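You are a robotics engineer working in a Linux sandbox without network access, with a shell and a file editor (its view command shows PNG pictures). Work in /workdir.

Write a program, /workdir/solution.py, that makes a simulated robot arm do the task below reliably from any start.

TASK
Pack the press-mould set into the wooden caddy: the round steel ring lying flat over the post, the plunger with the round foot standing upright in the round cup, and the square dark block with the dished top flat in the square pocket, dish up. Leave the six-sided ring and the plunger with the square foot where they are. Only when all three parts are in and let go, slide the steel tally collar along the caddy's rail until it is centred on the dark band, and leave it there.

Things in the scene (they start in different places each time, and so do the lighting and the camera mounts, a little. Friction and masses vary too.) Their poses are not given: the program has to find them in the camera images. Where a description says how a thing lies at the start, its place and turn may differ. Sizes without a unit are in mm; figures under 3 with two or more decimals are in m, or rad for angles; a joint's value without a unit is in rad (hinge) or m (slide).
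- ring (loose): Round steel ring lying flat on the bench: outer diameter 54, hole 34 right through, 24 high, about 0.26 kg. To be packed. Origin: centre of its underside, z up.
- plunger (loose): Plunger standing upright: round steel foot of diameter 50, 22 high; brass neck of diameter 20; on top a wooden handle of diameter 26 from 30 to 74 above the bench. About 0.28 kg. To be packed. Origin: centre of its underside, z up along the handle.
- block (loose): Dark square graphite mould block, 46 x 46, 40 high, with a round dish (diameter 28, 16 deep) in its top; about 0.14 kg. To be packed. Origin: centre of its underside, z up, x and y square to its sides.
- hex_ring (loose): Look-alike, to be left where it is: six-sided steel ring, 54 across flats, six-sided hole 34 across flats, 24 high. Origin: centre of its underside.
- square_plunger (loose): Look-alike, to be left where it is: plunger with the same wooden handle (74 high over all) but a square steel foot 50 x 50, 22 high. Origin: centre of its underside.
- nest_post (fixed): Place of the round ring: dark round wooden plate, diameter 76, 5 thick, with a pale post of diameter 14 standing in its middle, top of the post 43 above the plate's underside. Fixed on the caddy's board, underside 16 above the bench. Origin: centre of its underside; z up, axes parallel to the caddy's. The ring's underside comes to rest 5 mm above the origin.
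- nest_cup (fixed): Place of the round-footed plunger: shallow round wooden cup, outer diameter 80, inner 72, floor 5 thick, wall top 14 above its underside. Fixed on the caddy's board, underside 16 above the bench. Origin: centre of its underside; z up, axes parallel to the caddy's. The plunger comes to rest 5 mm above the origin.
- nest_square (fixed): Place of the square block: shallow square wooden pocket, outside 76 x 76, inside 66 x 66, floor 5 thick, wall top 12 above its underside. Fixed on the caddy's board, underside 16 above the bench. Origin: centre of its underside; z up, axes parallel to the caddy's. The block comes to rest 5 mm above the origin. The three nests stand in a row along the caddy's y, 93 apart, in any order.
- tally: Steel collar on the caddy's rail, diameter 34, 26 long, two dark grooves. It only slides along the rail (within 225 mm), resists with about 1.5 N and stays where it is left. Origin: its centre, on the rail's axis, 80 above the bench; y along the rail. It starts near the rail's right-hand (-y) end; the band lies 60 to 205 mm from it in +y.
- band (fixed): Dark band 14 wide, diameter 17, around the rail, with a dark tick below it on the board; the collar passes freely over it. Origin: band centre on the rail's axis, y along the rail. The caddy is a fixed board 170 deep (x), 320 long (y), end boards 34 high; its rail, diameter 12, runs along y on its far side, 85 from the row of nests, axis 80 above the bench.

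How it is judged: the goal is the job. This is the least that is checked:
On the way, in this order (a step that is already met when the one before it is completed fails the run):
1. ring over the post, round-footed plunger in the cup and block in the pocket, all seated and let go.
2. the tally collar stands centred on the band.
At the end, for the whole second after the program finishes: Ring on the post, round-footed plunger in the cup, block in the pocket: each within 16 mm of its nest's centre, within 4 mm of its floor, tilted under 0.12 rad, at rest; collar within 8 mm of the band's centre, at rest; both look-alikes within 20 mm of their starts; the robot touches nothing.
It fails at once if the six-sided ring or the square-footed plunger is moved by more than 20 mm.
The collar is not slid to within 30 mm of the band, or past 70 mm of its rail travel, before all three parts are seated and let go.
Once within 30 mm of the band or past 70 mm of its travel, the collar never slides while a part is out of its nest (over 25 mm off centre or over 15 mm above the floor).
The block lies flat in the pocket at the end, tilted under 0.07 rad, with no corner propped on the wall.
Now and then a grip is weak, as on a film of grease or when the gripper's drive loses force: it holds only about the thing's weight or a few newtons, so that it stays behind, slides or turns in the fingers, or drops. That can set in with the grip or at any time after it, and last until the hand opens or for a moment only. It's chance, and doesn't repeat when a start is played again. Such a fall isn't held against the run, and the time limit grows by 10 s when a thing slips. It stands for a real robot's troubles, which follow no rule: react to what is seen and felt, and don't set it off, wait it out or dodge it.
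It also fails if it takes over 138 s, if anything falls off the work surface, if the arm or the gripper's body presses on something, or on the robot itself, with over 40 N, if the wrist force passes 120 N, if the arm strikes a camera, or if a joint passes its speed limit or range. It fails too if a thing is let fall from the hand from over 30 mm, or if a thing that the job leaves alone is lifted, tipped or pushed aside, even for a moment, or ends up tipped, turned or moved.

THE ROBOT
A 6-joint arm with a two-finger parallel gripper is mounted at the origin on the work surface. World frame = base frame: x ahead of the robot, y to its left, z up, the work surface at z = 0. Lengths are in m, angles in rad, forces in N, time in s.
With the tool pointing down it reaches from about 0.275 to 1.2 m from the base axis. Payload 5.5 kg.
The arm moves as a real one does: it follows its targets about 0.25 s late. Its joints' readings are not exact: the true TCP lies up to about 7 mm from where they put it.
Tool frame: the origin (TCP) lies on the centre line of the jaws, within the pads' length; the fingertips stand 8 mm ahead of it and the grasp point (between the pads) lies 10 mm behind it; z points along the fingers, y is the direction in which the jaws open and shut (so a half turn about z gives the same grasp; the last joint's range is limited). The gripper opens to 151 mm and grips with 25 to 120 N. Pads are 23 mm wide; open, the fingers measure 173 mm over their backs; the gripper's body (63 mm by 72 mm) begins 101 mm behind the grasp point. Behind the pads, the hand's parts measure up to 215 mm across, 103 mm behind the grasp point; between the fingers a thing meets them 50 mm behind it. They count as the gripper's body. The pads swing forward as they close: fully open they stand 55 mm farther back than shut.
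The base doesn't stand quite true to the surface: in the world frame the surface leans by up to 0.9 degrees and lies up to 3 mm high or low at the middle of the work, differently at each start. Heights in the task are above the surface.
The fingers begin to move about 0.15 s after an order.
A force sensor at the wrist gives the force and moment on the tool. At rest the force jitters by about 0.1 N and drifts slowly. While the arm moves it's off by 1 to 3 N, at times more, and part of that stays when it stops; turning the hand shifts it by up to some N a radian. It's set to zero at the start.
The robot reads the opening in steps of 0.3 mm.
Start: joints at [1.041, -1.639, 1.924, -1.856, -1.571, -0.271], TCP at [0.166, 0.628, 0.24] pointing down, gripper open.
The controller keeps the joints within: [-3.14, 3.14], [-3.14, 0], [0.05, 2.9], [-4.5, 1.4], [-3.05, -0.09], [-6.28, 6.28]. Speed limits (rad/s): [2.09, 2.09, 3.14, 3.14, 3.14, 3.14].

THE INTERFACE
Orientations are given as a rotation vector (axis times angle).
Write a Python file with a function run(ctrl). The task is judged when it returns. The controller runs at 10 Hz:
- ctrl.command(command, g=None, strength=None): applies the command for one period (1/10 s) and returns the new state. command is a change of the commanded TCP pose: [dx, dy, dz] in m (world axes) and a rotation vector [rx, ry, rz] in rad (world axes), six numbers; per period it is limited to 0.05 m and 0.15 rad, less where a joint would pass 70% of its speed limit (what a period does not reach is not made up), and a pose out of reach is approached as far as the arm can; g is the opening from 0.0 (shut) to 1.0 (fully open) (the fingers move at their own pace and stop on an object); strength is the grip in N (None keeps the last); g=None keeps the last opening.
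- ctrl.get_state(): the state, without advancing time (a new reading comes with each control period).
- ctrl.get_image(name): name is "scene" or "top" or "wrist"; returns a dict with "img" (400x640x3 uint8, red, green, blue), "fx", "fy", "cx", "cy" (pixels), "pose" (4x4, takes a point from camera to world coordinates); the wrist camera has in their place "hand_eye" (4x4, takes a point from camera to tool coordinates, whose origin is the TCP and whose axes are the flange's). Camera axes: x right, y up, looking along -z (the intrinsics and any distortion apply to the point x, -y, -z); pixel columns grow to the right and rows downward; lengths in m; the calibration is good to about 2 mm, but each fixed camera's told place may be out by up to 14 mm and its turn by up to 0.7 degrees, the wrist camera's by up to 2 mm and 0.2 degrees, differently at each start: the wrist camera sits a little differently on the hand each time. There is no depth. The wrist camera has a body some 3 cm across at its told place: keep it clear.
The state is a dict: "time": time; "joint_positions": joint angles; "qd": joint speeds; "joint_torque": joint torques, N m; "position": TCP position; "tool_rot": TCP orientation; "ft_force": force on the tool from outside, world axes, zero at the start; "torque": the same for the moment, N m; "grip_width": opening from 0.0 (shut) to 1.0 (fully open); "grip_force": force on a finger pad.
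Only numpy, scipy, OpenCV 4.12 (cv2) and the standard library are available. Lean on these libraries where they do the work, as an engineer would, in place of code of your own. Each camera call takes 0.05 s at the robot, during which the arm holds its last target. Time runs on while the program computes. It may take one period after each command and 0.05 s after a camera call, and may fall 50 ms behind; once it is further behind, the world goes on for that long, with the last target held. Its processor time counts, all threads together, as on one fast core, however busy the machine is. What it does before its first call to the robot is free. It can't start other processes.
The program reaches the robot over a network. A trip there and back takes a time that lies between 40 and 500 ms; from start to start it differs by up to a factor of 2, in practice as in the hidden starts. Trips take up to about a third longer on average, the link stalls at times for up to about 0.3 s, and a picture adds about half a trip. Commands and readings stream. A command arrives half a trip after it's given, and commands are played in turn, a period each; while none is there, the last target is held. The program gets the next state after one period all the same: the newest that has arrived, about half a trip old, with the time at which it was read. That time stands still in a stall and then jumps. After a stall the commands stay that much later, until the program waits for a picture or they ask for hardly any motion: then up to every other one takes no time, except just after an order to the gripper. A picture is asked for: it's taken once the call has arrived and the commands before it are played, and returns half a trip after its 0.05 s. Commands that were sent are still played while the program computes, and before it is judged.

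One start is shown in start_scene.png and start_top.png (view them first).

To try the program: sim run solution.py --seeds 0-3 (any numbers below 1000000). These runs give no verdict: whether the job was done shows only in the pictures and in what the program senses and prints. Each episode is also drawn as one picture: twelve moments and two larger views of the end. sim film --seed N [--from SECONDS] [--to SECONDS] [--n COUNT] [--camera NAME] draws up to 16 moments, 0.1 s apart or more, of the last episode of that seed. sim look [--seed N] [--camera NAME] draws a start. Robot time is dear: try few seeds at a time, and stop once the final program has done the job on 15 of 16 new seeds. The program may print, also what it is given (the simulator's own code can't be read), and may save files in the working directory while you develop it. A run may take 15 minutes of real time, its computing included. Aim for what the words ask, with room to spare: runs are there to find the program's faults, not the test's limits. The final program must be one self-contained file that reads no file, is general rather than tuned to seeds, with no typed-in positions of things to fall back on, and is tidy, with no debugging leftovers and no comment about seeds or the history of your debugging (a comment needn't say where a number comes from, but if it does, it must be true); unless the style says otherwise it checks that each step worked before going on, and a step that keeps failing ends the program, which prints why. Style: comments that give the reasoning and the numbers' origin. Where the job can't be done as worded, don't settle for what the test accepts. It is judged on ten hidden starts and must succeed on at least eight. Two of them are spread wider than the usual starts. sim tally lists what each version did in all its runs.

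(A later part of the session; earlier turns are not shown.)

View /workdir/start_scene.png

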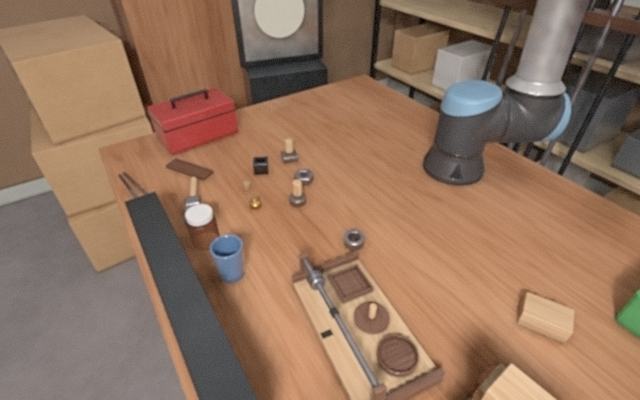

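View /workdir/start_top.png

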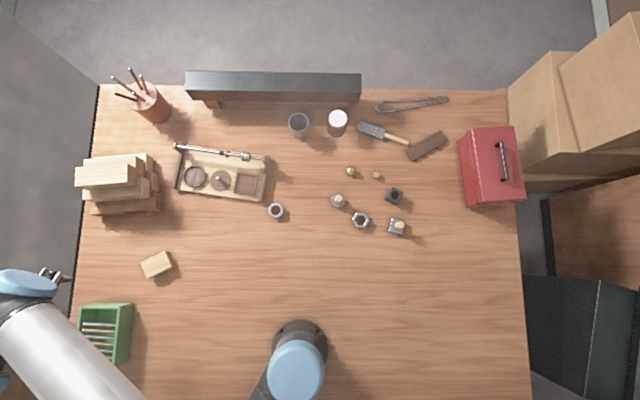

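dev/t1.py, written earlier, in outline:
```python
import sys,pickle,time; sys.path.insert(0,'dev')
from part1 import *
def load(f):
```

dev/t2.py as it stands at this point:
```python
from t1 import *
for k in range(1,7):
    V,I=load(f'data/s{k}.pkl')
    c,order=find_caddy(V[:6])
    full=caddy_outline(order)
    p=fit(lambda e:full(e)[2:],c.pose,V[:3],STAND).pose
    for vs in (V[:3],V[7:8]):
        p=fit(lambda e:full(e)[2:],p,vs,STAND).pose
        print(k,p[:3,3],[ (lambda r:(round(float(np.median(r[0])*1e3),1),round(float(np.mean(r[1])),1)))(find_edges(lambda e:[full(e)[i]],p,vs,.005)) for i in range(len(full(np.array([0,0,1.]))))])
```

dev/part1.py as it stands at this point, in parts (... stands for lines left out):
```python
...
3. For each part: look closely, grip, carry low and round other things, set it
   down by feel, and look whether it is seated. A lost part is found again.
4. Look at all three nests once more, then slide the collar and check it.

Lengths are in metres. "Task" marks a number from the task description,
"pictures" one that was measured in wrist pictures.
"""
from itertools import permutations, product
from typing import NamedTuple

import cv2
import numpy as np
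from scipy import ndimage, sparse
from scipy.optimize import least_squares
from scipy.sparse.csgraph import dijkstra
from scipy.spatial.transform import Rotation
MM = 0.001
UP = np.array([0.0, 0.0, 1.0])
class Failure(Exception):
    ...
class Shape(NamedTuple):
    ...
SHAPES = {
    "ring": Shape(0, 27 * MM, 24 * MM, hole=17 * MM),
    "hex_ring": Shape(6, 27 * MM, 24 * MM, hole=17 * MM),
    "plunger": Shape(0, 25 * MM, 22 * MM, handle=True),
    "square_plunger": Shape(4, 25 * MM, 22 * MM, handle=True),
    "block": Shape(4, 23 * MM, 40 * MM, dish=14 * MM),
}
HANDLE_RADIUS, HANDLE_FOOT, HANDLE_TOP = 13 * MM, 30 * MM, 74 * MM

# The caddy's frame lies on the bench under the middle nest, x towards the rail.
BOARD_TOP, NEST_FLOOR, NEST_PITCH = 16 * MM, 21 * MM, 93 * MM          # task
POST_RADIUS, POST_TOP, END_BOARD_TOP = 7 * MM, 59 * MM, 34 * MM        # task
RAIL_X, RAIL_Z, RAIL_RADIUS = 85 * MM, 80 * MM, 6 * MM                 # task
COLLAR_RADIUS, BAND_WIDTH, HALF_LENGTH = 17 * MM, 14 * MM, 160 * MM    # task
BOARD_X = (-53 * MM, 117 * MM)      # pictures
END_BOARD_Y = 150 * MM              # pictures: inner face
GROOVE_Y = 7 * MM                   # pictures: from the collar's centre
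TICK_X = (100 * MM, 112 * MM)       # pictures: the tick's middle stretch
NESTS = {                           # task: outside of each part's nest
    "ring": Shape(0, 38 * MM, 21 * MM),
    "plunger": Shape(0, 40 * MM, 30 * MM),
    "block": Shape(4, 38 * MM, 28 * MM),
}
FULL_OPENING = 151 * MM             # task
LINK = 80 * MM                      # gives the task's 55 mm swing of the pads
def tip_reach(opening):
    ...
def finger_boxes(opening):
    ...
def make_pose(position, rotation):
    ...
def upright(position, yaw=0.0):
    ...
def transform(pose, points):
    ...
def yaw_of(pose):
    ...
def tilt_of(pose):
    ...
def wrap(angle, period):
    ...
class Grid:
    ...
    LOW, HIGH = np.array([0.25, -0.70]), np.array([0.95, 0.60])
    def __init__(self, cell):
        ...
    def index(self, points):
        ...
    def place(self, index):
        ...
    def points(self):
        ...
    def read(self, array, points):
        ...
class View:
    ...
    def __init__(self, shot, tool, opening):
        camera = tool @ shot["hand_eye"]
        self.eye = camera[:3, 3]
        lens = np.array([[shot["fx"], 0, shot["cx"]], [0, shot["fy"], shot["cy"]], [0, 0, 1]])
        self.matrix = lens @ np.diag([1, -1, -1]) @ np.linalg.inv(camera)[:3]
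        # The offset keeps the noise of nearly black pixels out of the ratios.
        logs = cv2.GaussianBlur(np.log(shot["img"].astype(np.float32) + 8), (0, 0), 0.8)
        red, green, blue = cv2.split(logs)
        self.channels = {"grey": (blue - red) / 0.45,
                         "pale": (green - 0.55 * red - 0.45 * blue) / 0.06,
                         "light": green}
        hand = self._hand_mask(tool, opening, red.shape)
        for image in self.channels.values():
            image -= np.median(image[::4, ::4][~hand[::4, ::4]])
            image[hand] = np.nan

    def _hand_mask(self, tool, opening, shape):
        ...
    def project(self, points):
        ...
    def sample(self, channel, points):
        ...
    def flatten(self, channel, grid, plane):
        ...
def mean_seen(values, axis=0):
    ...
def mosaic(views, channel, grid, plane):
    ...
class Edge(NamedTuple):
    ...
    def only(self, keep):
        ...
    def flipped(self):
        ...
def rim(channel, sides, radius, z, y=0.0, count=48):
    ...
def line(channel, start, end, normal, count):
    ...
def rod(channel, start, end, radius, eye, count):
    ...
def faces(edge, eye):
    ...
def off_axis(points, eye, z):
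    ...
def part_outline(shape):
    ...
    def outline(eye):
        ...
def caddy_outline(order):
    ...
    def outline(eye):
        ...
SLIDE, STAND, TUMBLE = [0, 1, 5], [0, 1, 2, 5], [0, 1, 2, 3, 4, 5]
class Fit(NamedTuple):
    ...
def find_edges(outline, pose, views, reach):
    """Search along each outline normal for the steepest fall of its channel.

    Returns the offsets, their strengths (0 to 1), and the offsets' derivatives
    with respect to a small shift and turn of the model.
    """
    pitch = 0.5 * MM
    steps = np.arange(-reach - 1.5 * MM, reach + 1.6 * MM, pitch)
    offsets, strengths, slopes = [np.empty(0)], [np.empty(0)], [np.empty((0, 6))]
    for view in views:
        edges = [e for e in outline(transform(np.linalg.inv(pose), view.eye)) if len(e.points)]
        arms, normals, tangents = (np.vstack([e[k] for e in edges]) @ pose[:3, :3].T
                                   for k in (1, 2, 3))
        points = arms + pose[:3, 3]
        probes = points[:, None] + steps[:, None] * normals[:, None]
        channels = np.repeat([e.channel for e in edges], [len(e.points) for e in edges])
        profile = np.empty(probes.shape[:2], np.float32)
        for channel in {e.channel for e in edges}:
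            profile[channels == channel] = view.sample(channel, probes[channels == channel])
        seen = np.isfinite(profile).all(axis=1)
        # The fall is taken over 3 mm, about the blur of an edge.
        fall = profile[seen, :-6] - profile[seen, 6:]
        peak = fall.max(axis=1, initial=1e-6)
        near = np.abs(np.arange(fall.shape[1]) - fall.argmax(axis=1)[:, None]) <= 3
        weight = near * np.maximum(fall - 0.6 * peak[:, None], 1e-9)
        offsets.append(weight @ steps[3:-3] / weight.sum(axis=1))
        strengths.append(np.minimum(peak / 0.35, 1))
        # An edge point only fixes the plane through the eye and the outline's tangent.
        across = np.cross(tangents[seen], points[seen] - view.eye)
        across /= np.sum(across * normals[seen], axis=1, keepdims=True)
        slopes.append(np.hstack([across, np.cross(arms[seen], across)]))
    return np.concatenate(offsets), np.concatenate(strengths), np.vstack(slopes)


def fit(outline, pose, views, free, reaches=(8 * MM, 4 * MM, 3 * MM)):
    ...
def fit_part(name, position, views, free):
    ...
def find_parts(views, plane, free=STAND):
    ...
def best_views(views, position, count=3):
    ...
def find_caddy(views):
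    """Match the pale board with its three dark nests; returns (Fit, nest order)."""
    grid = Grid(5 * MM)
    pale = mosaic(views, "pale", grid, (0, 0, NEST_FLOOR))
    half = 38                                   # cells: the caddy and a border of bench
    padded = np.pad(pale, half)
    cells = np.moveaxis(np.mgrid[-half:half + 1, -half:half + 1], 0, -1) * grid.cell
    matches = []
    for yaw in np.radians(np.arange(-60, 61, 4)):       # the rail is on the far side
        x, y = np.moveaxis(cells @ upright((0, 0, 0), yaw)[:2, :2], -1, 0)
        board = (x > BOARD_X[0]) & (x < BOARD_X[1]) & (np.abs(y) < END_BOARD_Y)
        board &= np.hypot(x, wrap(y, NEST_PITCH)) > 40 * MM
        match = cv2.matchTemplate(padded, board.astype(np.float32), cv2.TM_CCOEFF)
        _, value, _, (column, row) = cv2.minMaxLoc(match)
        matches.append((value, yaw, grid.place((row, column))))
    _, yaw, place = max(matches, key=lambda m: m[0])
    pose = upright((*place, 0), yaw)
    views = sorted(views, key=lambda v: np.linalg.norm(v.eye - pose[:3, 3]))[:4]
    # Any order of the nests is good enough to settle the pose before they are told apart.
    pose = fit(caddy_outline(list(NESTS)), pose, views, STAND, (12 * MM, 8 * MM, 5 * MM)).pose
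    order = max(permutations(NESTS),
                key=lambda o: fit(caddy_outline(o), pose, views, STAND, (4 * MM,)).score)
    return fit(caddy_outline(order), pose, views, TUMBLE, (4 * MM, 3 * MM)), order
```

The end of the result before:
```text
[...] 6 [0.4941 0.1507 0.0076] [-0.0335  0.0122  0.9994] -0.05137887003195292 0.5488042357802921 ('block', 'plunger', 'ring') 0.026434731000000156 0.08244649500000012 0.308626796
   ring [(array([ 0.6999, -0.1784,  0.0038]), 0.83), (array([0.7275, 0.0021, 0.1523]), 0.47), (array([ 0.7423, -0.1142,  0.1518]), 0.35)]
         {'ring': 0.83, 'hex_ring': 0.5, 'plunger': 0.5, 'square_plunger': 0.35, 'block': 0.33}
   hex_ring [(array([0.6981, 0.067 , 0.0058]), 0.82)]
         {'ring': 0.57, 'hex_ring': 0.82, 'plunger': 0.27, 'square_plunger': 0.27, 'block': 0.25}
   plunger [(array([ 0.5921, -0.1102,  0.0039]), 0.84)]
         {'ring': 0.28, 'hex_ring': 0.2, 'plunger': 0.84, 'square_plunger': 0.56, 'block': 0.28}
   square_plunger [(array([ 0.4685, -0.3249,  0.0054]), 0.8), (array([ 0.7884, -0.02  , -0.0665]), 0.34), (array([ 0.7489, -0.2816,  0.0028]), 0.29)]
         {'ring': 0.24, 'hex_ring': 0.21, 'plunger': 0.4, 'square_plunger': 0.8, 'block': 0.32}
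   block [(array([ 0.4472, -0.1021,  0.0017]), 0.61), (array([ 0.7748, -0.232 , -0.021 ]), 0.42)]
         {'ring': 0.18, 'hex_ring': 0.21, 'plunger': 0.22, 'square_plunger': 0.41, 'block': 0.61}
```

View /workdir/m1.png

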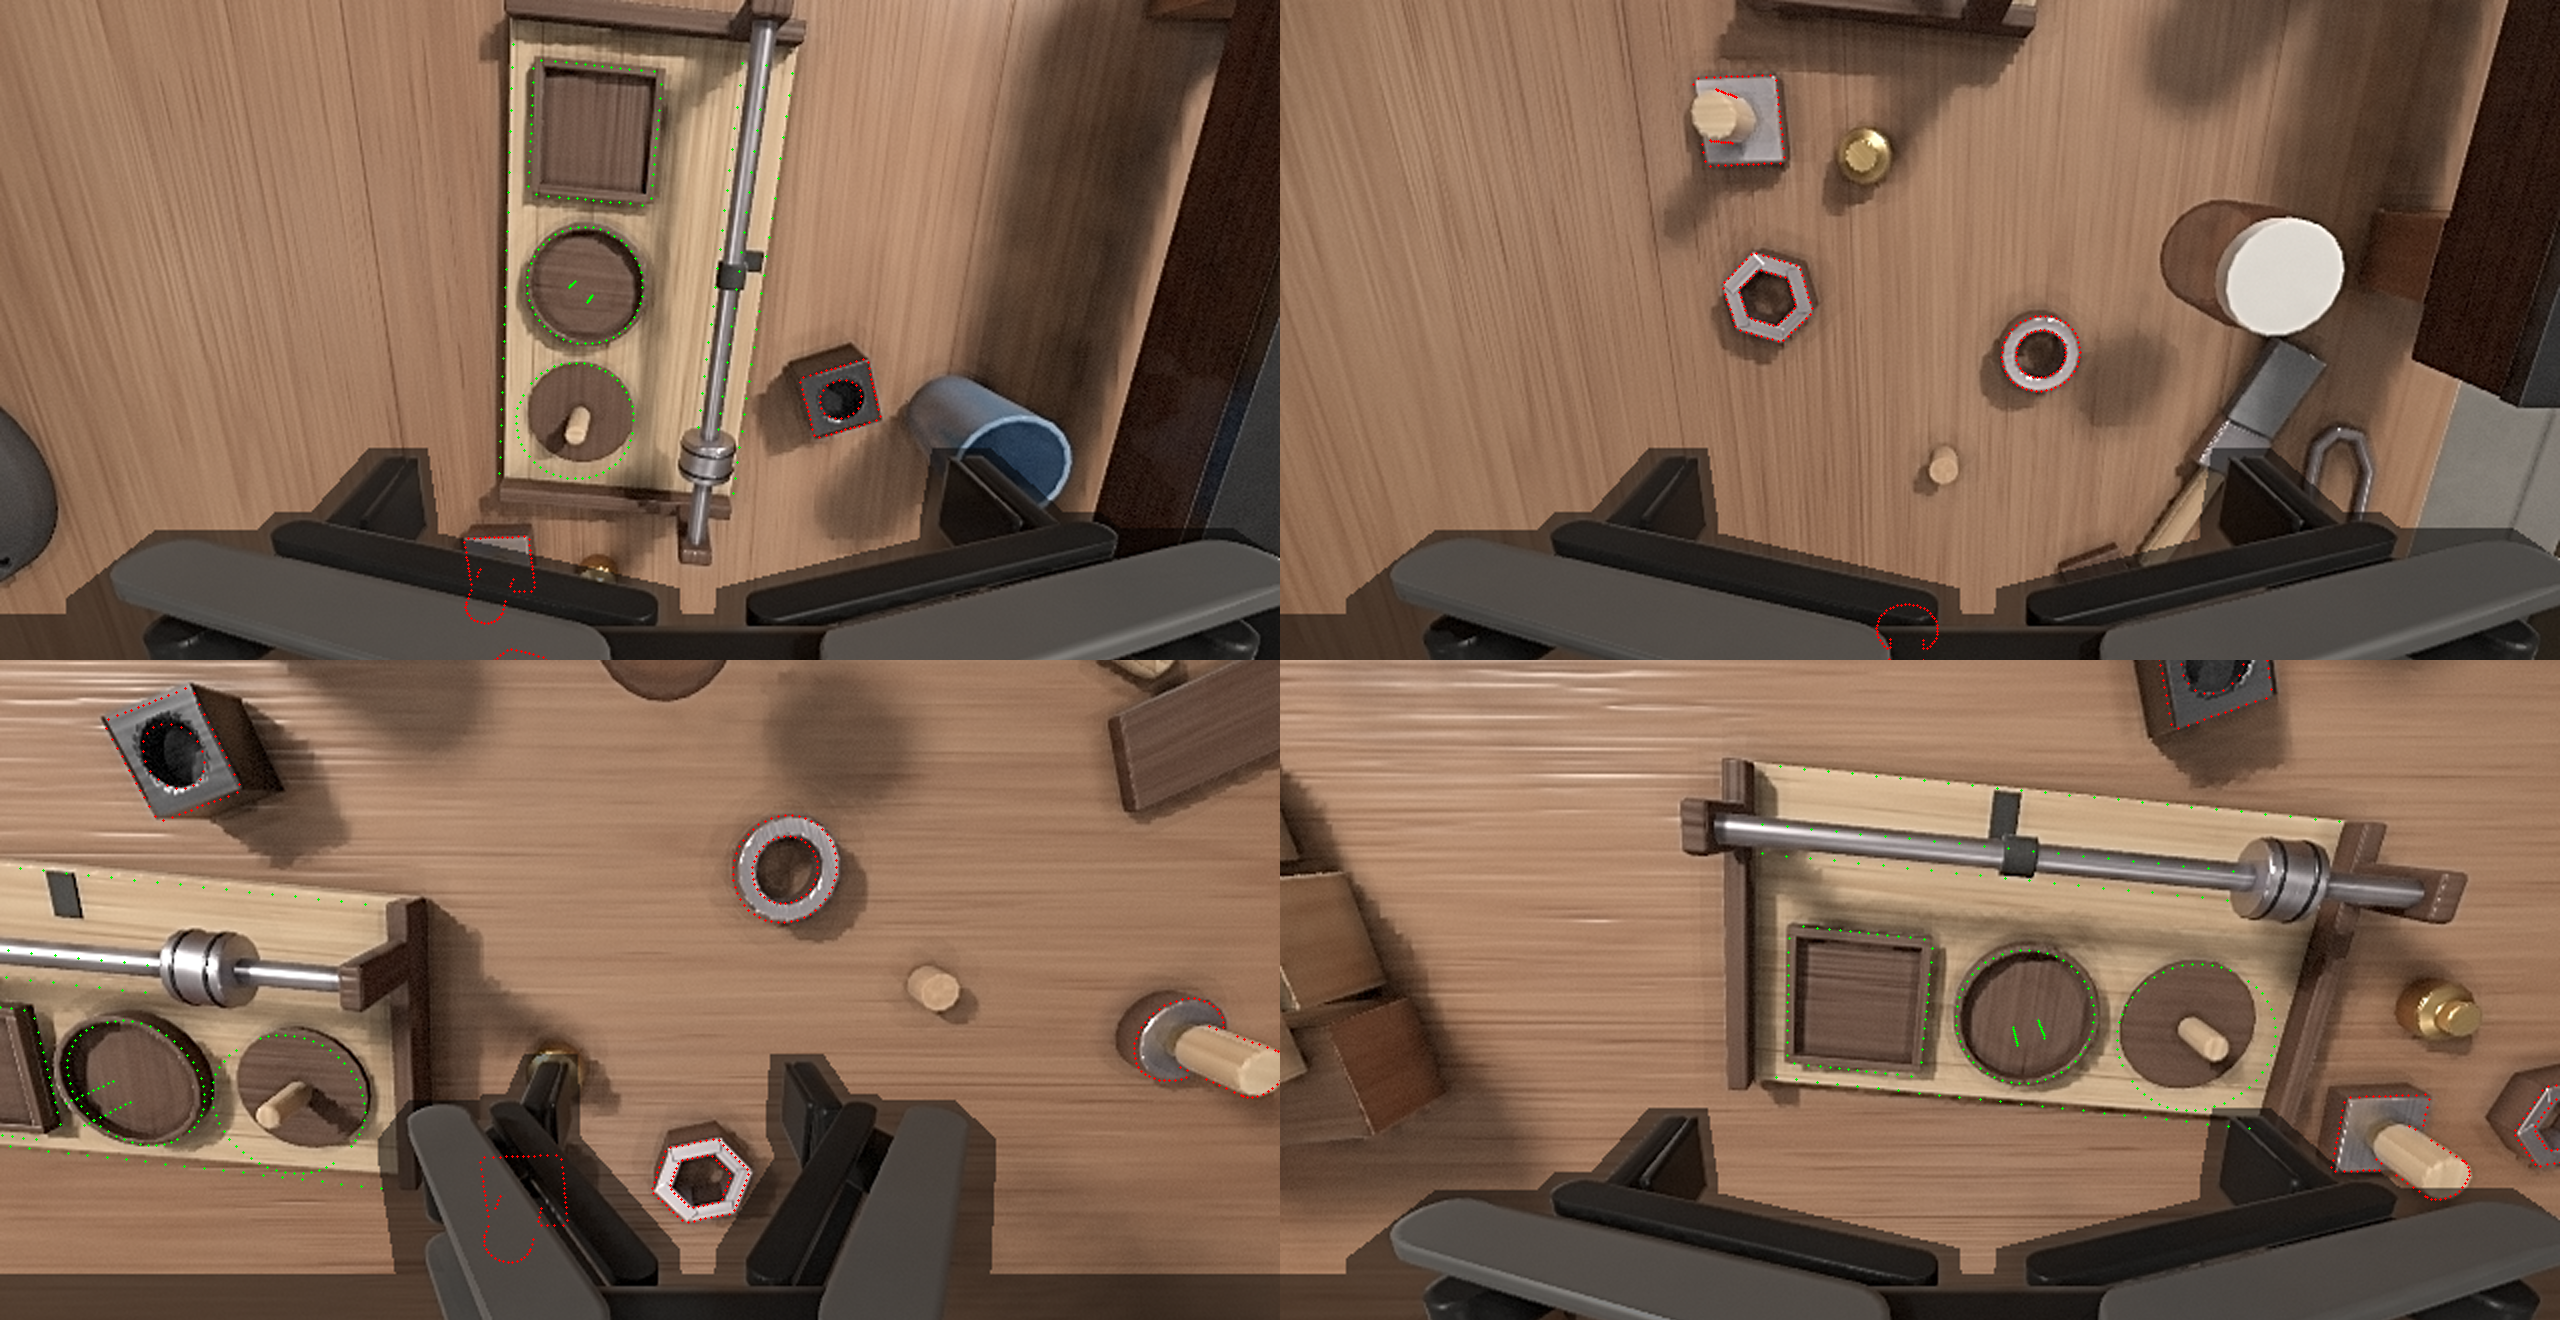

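```bash
cd /workdir; cat > dev/t3.py <<'E'
from t1 import *
rows=[]
for k,j,(y0,x0) in [(5,1,(20,230)),(6,7,(70,200)),(2,1,(30,200)),(4,7,(30,130))]:
    V,I=load(f'data/s{k}.pkl')
    sl=np.s_[y0:y0+160,x0:x0+200]
    f=lambda x,lo,hi: cv2.cvtColor(np.clip((np.nan_to_num(x)-lo)/(hi-lo)*255,0,255).astype(np.uint8),cv2.COLOR_GRAY2BGR)
    c=V[j].channels
    rows.append(cv2.resize(np.hstack([I[j][sl][:,:,::-1],f(c['pale'][sl],-1,2),f(c['grey'][sl],-.5,1.3)]),None,fx=3,fy=3,interpolation=cv2.INTER_NEAREST))
    if k==5:
        for x in range(250,272): print(x,I[j][140,x],c['pale'][140,x].round(2))
        for x in range(316,330): print(x,I[j][205,x-8],c['pale'][205,x-8].round(2))
cv2.imwrite('m1.png',np.vstack(rows))
E
python3 dev/t3.py
```

View /workdir/m1.png

```text
250 [66 42 26] 0.05
251 [59 37 21] 0.63
252 [51 28  9] 1.21
253 [130 106  84] 0.9
254 [211 186 158] 0.67
255 [206 179 149] 0.7
256 [208 181 149] 0.76
257 [204 177 145] 0.79
258 [184 159 129] 0.8
259 [140 116  90] 0.83
260 [110  87  63] 0.79
261 [117  96  74] 0.64
262 [107  85  66] 0.39
263 [100  78  61] 0.16
264 [117  94  79] -0.06
265 [94 71 58] -0.29
266 [74 52 40] -0.43
267 [89 67 56] -0.45
268 [86 65 53] -0.43
269 [86 64 52] -0.41
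270 [110  86  73] -0.36
271 [114  90  76] -0.32
316 [111  84  70] -0.5
317 [108  81  67] -0.49
318 [108  82  68] -0.47
319 [113  87  73] -0.44
320 [111  84  70] -0.44
321 [111  85  71] -0.37
322 [112  87  71] -0.22
323 [111  86  69] -0.03
324 [129 105  86] 0.19
325 [149 125 104] 0.39
326 [134 110  87] 0.54
327 [136 112  88] 0.64
328 [138 114  89] 0.7
329 [138 114  88] 0.74
```

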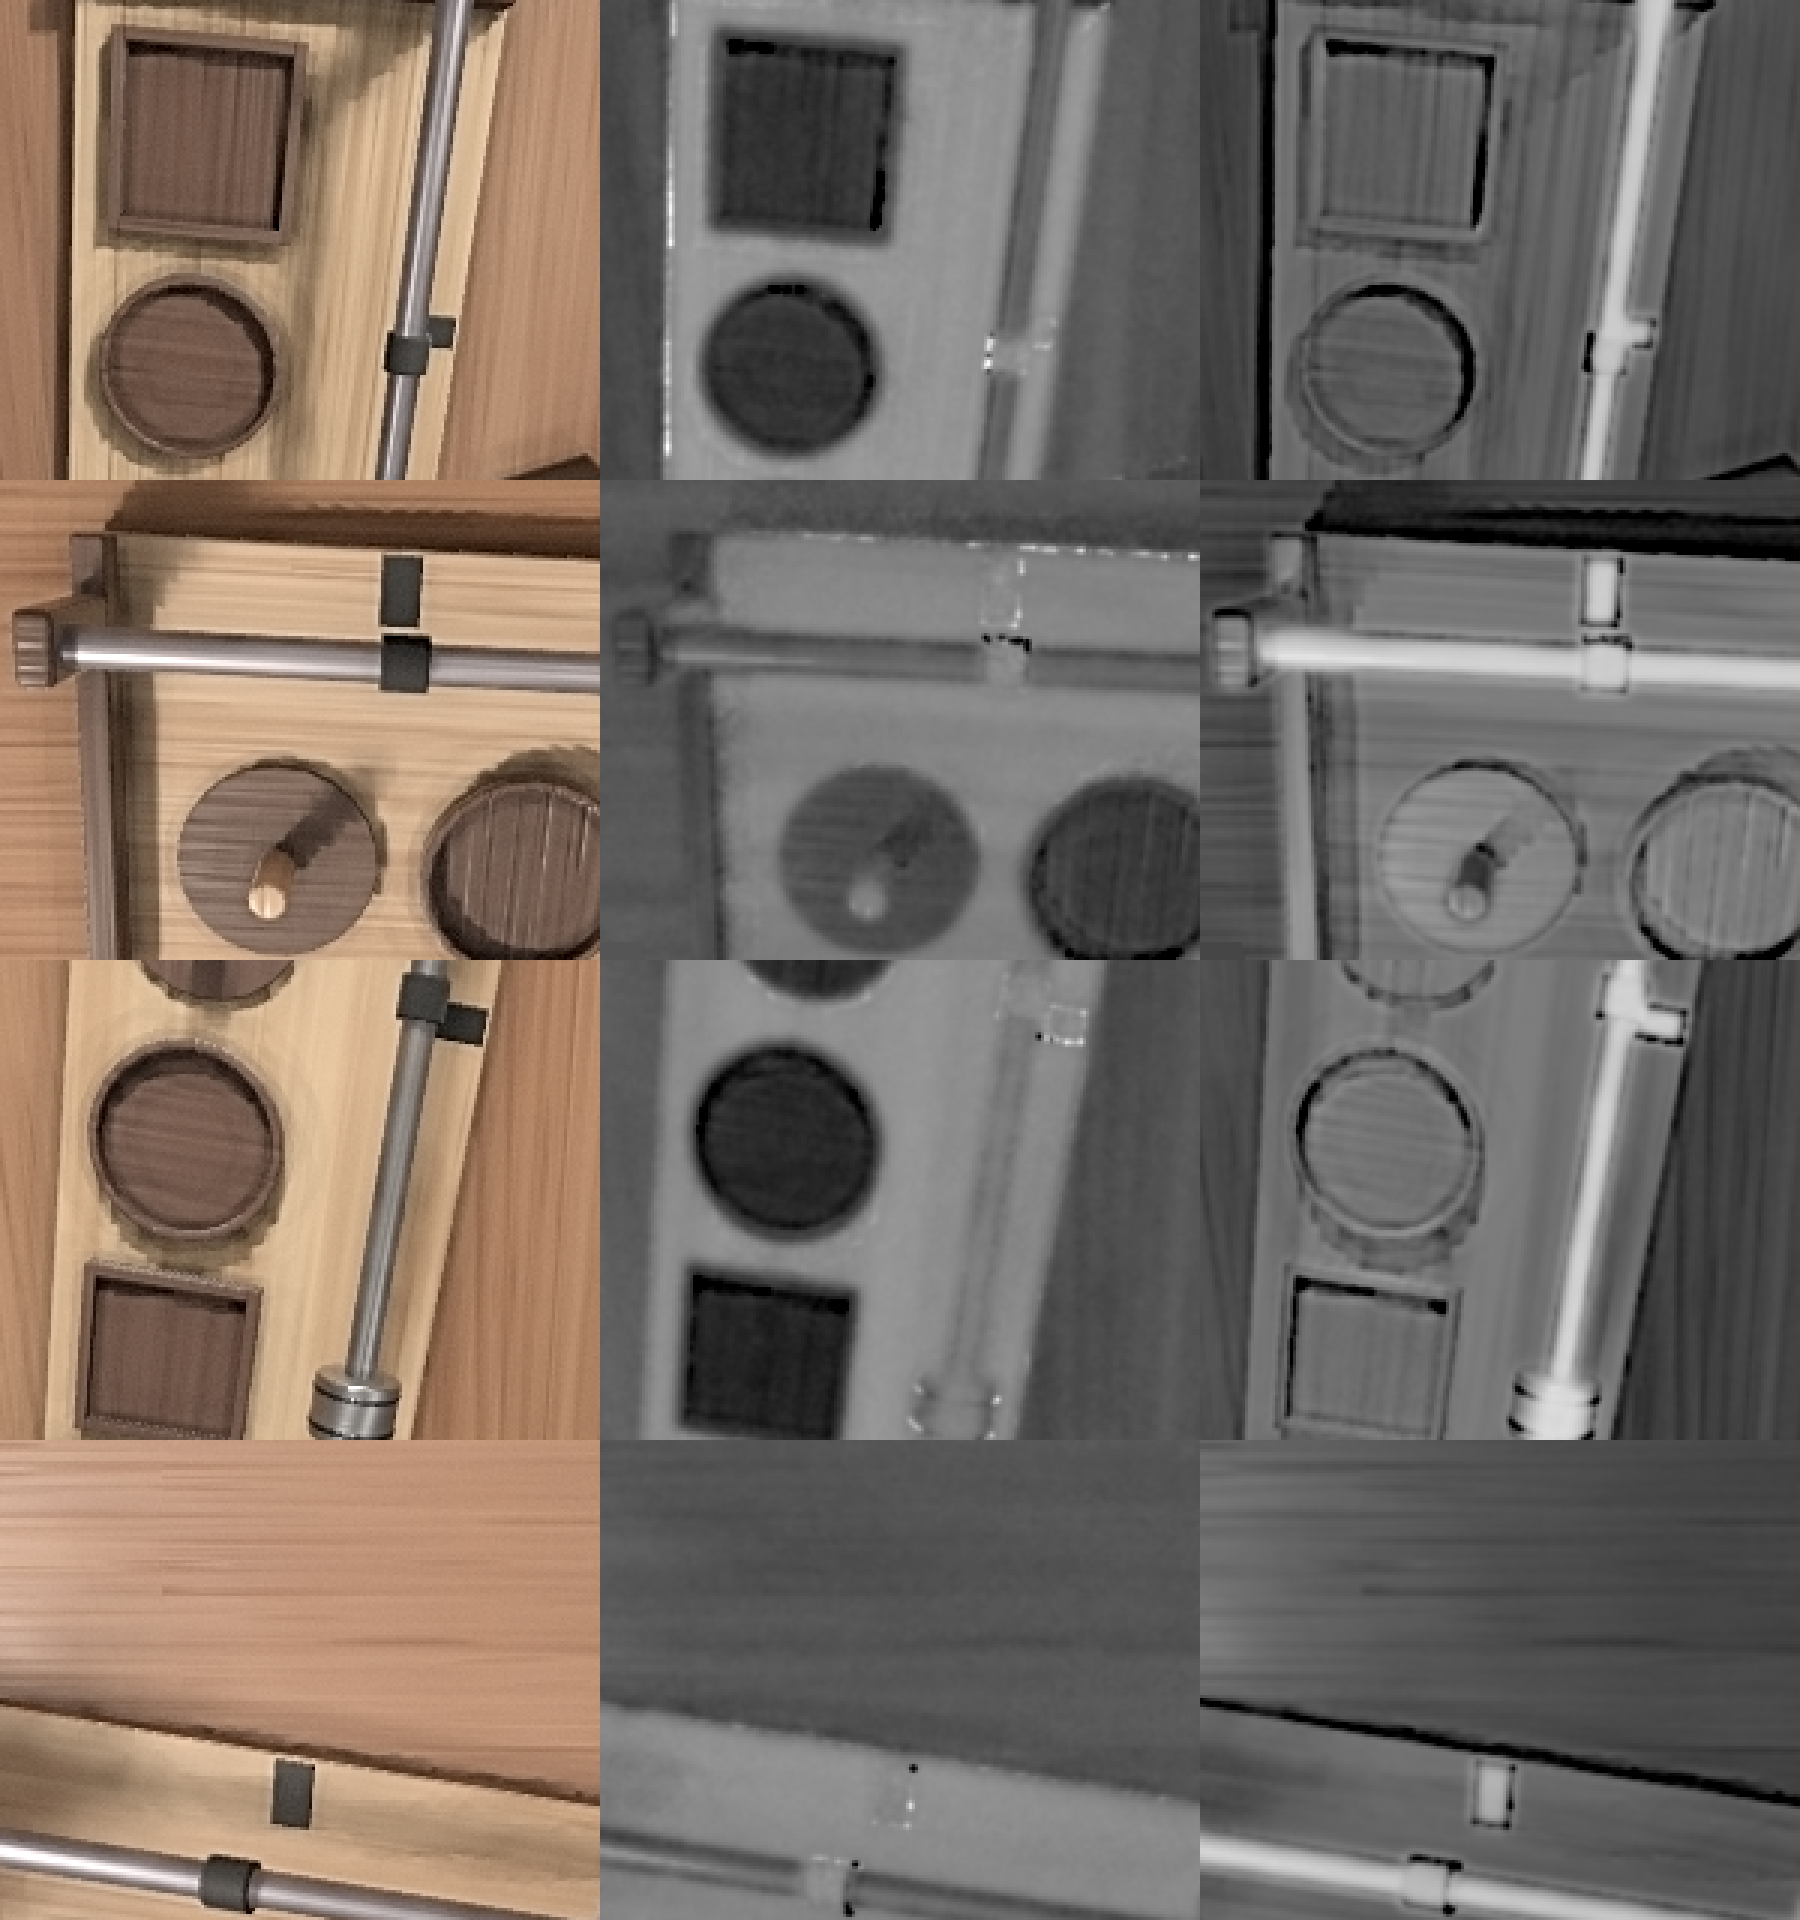

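```bash
cd /workdir; python3 - <<'E'
s=open('dev/part1.py').read()
a=s.index('        # The offset keeps'); b=s.index('        hand = self._hand_mask')
s=s[:a]+'''        # The camera blurs colour but sharpens brightness, so brightness is blurred to
        # match before ratios are taken. The offset calms nearly black pixels.
        image = shot["img"].astype(np.float32) + 8
        luma = cv2.cvtColor(image, cv2.COLOR_RGB2GRAY)
        matched = image + (cv2.GaussianBlur(luma, (0, 0), 1.5) - luma)[..., None]
        red, green, blue = cv2.split(np.log(np.maximum(cv2.GaussianBlur(matched, (0, 0), 0.6), 4)))
        self.channels = {"grey": (blue - red) / 0.45,
                         "pale": (green - 0.55 * red - 0.45 * blue) / 0.06,
                         "light": np.log(cv2.GaussianBlur(luma, (0, 0), 0.7))}
'''+s[b:]
a=s.index('        # The fall is taken'); b=s.index('        # An edge point only')
s=s[:a]+'''        # Colour, compared over 5 mm, says which edge is meant; a step of brightness
        # over 2 mm, of either sign, says exactly where it lies.
        fall = np.maximum(profile[seen, :-10] - profile[seen, 10:], 0)
        light = np.nan_to_num(view.sample("light", probes))[seen]
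        response = fall * (0.1 + np.minimum(np.abs(light[:, 3:-7] - light[:, 7:-3]), 0.6))
        best = response.argmax(axis=1)[:, None]
        near = np.abs(np.arange(response.shape[1]) - best) <= 3
        weight = near * np.maximum(response - 0.6 * np.take_along_axis(response, best, 1), 1e-9)
        offsets.append(weight @ steps[5:-5] / weight.sum(axis=1))
        strengths.append(np.minimum(np.take_along_axis(fall, best, 1)[:, 0] / 0.35, 1))
'''+s[b:]
s=s.replace("np.arange(-reach - 1.5 * MM, reach + 1.6 * MM, pitch)","np.arange(-reach - 2.5 * MM, reach + 2.6 * MM, pitch)")
a=s.index('    order = max(permutations'); b=s.index('    return fit(caddy_outline(order), pose, views, TUMBLE')
s=s[:a]+'''
    def paleness(slot, points):
        points = transform(pose, np.add(points, (0, (slot - 1) * NEST_PITCH, 0)))[None]
        return mean_seen([view.sample("pale", points) for view in views], None)

    # Only the square pocket covers the board at its corners; only the post is pale on top.
    corners = list(product((-33 * MM, 33 * MM), (-33 * MM, 33 * MM), (NESTS["block"].top,)))
    pocket = min(range(3), key=lambda slot: paleness(slot, corners))
    post = max({0, 1, 2} - {pocket}, key=lambda slot: paleness(slot, [UP * (POST_TOP - 4 * MM)]))
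    order = [{pocket: "block", post: "ring"}.get(slot, "plunger") for slot in range(3)]
    pose = fit(caddy_outline(order), pose, views, STAND, (6 * MM,)).pose
'''+s[b:]
s=s.replace('import permutations, product','import product')
s=s.replace('BOARD_X = (-53 * MM, 117 * MM) ','BOARD_X = (-53 * MM, 117 * MM) ')
open('dev/part1.py','w').write(s)
E
cd /workdir; OMP_NUM_THREADS=1 python3 dev/t2.py 2>/dev/null;  OMP_NUM_THREADS=1 python3 dev/t1.py
```

```text
1 [0.3822 0.2473 0.0015] [(1.3, 1.0), (1.6, 1.0), (-1.8, 1.0), (-0.2, 0.9), (1.9, 1.0), (1.0, 1.0), (-0.1, 1.0), (-0.1, 1.0), (0.4, 1.0), (0.6, 1.0), (0.2, 1.0), (0.2, 1.0)]
1 [0.3822 0.25   0.001 ] [(nan, nan), (3.7, 1.0), (-2.4, 1.0), (0.1, 1.0), (0.7, 0.9), (0.9, 1.0), (-0.1, 1.0), (-0.5, 1.0), (nan, nan), (nan, nan), (nan, nan), (nan, nan)]
2 [0.4828 0.2205 0.0009] [(1.6, 1.0), (-0.3, 1.0), (-0.5, 1.0), (-0.0, 1.0), (0.3, 1.0), (-0.1, 1.0), (1.3, 1.0), (2.3, 1.0), (0.1, 1.0), (0.5, 1.0), (1.3, 1.0), (-1.5, 1.0)]
2 [ 0.4792  0.224  -0.0005] [(1.2, 1.0), (0.6, 1.0), (-0.8, 1.0), (0.5, 1.0), (1.2, 1.0), (-1.1, 1.0), (1.6, 1.0), (3.7, 1.0), (0.1, 1.0), (-0.1, 1.0), (0.9, 1.0), (-0.6, 1.0)]
3 [ 0.3722  0.2981 -0.0051] [(2.1, 1.0), (-0.3, 1.0), (-2.7, 1.0), (-0.1, 1.0), (0.4, 1.0), (0.3, 1.0), (0.6, 1.0), (0.1, 1.0), (0.5, 1.0), (-0.3, 1.0), (1.5, 1.0), (1.3, 1.0)]
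3 [ 0.3721  0.2986 -0.0015] [(nan, nan), (1.1, 1.0), (-3.6, 1.0), (-0.7, 1.0), (1.0, 0.7), (0.3, 1.0), (0.1, 1.0), (nan, nan), (nan, nan), (nan, nan), (nan, nan), (nan, nan)]
4 [0.4476 0.3084 0.0014] [(1.0, 1.0), (-0.8, 1.0), (-0.8, 1.0), (0.3, 1.0), (0.8, 1.0), (3.8, 1.0), (-0.2, 1.0), (0.1, 1.0), (-0.2, 1.0), (-0.2, 1.0), (0.7, 1.0), (-0.6, 1.0)]
4 [0.4474 0.3098 0.003 ] [(-0.9, 1.0), (-0.1, 1.0), (-1.0, 1.0), (0.3, 1.0), (0.9, 1.0), (4.6, 1.0), (-0.4, 1.0), (4.4, 1.0), (0.2, 1.0), (-0.5, 0.9), (0.5, 0.6), (-1.7, 0.7)]
1 [0.3833 0.2475 0.0046] [0.0147 0.0029 0.9999] 0.1775611639285295 0.6939929893363236 ['plunger', 'block', 'ring'] 0.04877421700000001 0.065464735 0.325392526
   ring [(array([ 0.4723,  0.0011, -0.0005]), 0.84), (array([0.7102, 0.0503, 0.1595]), 0.57), (array([ 0.7263, -0.1074,  0.1266]), 0.55)]
         {'ring': 0.84, 'hex_ring': 0.5, 'plunger': 0.49, 'square_plunger': 0.33, 'block': 0.34}
   hex_ring [(array([ 0.4998, -0.184 ,  0.0025]), 0.79)]
         {'ring': 0.56, 'hex_ring': 0.82, 'plunger': 0.33, 'square_plunger': 0.35, 'block': 0.35}
   plunger [(array([ 0.5559, -0.3898, -0.0005]), 0.81)]
         {'ring': 0.3, 'hex_ring': 0.22, 'plunger': 0.81, 'square_plunger': 0.53, 'block': 0.28}
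   square_plunger [(array([ 0.4083, -0.0715, -0.0001]), 0.83), (array([ 0.7587, -0.2799, -0.001 ]), 0.38)]
         {'ring': 0.2, 'hex_ring': 0.26, 'plunger': 0.6, 'square_plunger': 0.83, 'block': 0.35}
   block [(array([ 0.5938, -0.2074,  0.0025]), 0.85), (array([ 0.7899, -0.233 , -0.0245]), 0.37)]
         {'ring': 0.26, 'hex_ring': 0.25, 'plunger': 0.33, 'square_plunger': 0.46, 'block': 0.85}
2 [0.4826 0.2208 0.0023] [ 0.0207 -0.0048  0.9998] -0.16483404246976646 0.6249518912084737 ['block', 'plunger', 'ring'] 0.070981132 0.06807972800000006 0.3499907139999998
   ring [(array([ 0.4101, -0.2718, -0.0036]), 0.74), (array([0.7183, 0.0516, 0.1429]), 0.46), (array([ 0.7257, -0.1084,  0.1513]), 0.35), (array([ 0.9506, -0.6312,  0.009 ]), 0.0)]
         {'ring': 0.74, 'hex_ring': 0.4, 'plunger': 0.49, 'square_plunger': 0.38, 'block': 0.33}
   hex_ring [(array([ 0.4651, -0.021 , -0.0009]), 0.76)]
         {'ring': 0.58, 'hex_ring': 0.76, 'plunger': 0.39, 'square_plunger': 0.35, 'block': 0.32}
   plunger [(array([ 0.5032, -0.3428, -0.005 ]), 0.68)]
         {'ring': 0.29, 'hex_ring': 0.23, 'plunger': 0.71, 'square_plunger': 0.39, 'block': 0.28}
   square_plunger [(array([ 0.3618, -0.4213, -0.0044]), 0.91), (array([ 0.7782, -0.2873, -0.001 ]), 0.35), (array([ 0.7872, -0.2345, -0.0011]), 0.31)]
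         {'ring': 0.21, 'hex_ring': 0.24, 'plunger': 0.63, 'square_plunger': 0.91, 'block': 0.29}
   block [(array([ 0.6545, -0.0206,  0.0032]), 0.89)]
         {'ring': 0.17, 'hex_ring': 0.19, 'plunger': 0.28, 'square_plunger': 0.37, 'block': 0.89}
3 [ 0.3724  0.2982 -0.0039] [-0.0134  0.0369  0.9992] 0.04132615405599913 0.7016529452130444 ['block', 'ring', 'plunger'] 0.03973112599999995 0.06414644400000014 0.374174942
   ring [(array([ 0.5046, -0.2637, -0.0023]), 0.78), (array([0.7307, 0.027 , 0.1521]), 0.46)]
         {'ring': 0.78, 'hex_ring': 0.44, 'plunger': 0.45, 'square_plunger': 0.36, 'block': 0.33}
   hex_ring [(array([ 0.5124, -0.1767,  0.0011]), 0.78)]
         {'ring': 0.61, 'hex_ring': 0.78, 'plunger': 0.31, 'square_plunger': 0.4, 'block': 0.23}
   plunger [(array([ 0.5882, -0.3186, -0.0015]), 0.74), (array([0.7589, 0.0226, 0.0212]), 0.27)]
         {'ring': 0.35, 'hex_ring': 0.23, 'plunger': 0.74, 'square_plunger': 0.53, 'block': 0.29}
   square_plunger [(array([ 0.4617, -0.0483, -0.0025]), 0.86), (array([ 0.75  , -0.275 ,  0.0024]), 0.32), (array([ 0.8103, -0.0857,  0.0317]), 0.24)]
         {'ring': 0.21, 'hex_ring': 0.19, 'plunger': 0.61, 'square_plunger': 0.86, 'block': 0.41}
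   block [(array([ 0.6956, -0.1407,  0.0045]), 0.85), (array([ 0.7614, -0.2187, -0.0242]), 0.41)]
         {'ring': 0.17, 'hex_ring': 0.19, 'plunger': 0.26, 'square_plunger': 0.34, 'block': 0.86}
4 [0.4473 0.3084 0.0011] [0.0276 0.018  0.9995] -0.17038653791373568 0.699233128381458 ['plunger', 'block', 'ring'] 0.040652396000000035 0.06572258600000014 0.40161542400000005
   ring [(array([ 0.5858, -0.2094,  0.003 ]), 0.79), (array([ 0.7242, -0.1392,  0.1395]), 0.35)]
         {'ring': 0.79, 'hex_ring': 0.56, 'plunger': 0.48, 'square_plunger': 0.34, 'block': 0.27}
   hex_ring [(array([ 0.4847, -0.3832,  0.0056]), 0.85)]
         {'ring': 0.61, 'hex_ring': 0.85, 'plunger': 0.31, 'square_plunger': 0.27, 'block': 0.32}
   plunger [(array([ 0.5759, -0.1213,  0.0001]), 0.72), (array([ 0.7674, -0.0359, -0.0249]), 0.23)]
         {'ring': 0.27, 'hex_ring': 0.28, 'plunger': 0.72, 'square_plunger': 0.54, 'block': 0.31}
   square_plunger [(array([ 0.4351, -0.0285,  0.0004]), 0.79), (array([ 0.7209, -0.2807,  0.0019]), 0.29), (array([ 0.8031, -0.0428,  0.0022]), 0.2)]
         {'ring': 0.23, 'hex_ring': 0.21, 'plunger': 0.56, 'square_plunger': 0.79, 'block': 0.42}
   block [(array([0.7208, 0.0518, 0.0034]), 0.89), (array([ 0.7332, -0.2248, -0.0249]), 0.32)]
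         {'ring': 0.27, 'hex_ring': 0.27, 'plunger': 0.3, 'square_plunger': 0.35, 'block': 0.89}
5 [0.5197 0.1572 0.0044] [ 0.0227 -0.0215  0.9995] -0.08522061505042107 0.6102601559194669 ['ring', 'plunger', 'block'] 0.036354942 0.06588011599999977 0.32800732900000007
   ring [(array([ 0.6386, -0.2123, -0.0028]), 0.82), (array([0.7269, 0.0607, 0.1626]), 0.48), (array([ 0.7242, -0.1379,  0.132 ]), 0.45), (array([ 0.946 , -0.637 ,  0.0044]), 0.0)]
         {'ring': 0.79, 'hex_ring': 0.42, 'plunger': 0.45, 'square_plunger': 0.38, 'block': 0.44}
   hex_ring [(array([ 0.4529, -0.1732, -0.0029]), 0.75)]
         {'ring': 0.56, 'hex_ring': 0.75, 'plunger': 0.34, 'square_plunger': 0.33, 'block': 0.33}
   plunger [(array([ 0.5437, -0.4474, -0.006 ]), 0.8)]
         {'ring': 0.29, 'hex_ring': 0.27, 'plunger': 0.8, 'square_plunger': 0.57, 'block': 0.29}
   square_plunger [(array([ 0.4445, -0.0635, -0.0024]), 0.86)]
         {'ring': 0.22, 'hex_ring': 0.25, 'plunger': 0.59, 'square_plunger': 0.86, 'block': 0.36}
   block [(array([0.6905, 0.0825, 0.0043]), 0.91), (array([ 0.8031, -0.2894, -0.0522]), 0.47), (array([ 0.8111, -0.2312, -0.0247]), 0.42)]
         {'ring': 0.16, 'hex_ring': 0.15, 'plunger': 0.26, 'square_plunger': 0.36, 'block': 0.91}
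6 [0.4919 0.151  0.0062] [0.0279 0.0084 0.9996] -0.054633812403790845 0.6401479862494055 ['block', 'plunger', 'ring'] 0.0384109829999999 0.06684448700000001 0.34809540100000014
   ring [(array([ 0.7002, -0.1786,  0.0027]), 0.8), (array([0.7312, 0.    , 0.1457]), 0.47), (array([ 0.741 , -0.114 ,  0.1536]), 0.36)]
         {'ring': 0.8, 'hex_ring': 0.52, 'plunger': 0.5, 'square_plunger': 0.33, 'block': 0.33}
   hex_ring [(array([0.6982, 0.0669, 0.0047]), 0.8)]
         {'ring': 0.59, 'hex_ring': 0.8, 'plunger': 0.27, 'square_plunger': 0.27, 'block': 0.25}
   plunger [(array([ 0.5922, -0.1105,  0.0013]), 0.78)]
         {'ring': 0.26, 'hex_ring': 0.24, 'plunger': 0.78, 'square_plunger': 0.54, 'block': 0.3}
   square_plunger [(array([ 0.4683, -0.3251,  0.005 ]), 0.9), (array([ 0.749 , -0.2825,  0.0015]), 0.35)]
         {'ring': 0.25, 'hex_ring': 0.21, 'plunger': 0.52, 'square_plunger': 0.9, 'block': 0.33}
   block [(array([ 0.448 , -0.1011,  0.0057]), 0.89), (array([ 0.7747, -0.2322, -0.0211]), 0.41), (array([0.7108, 0.007 , 0.1059]), 0.33)]
         {'ring': 0.16, 'hex_ring': 0.18, 'plunger': 0.24, 'square_plunger': 0.36, 'block': 0.89}
```

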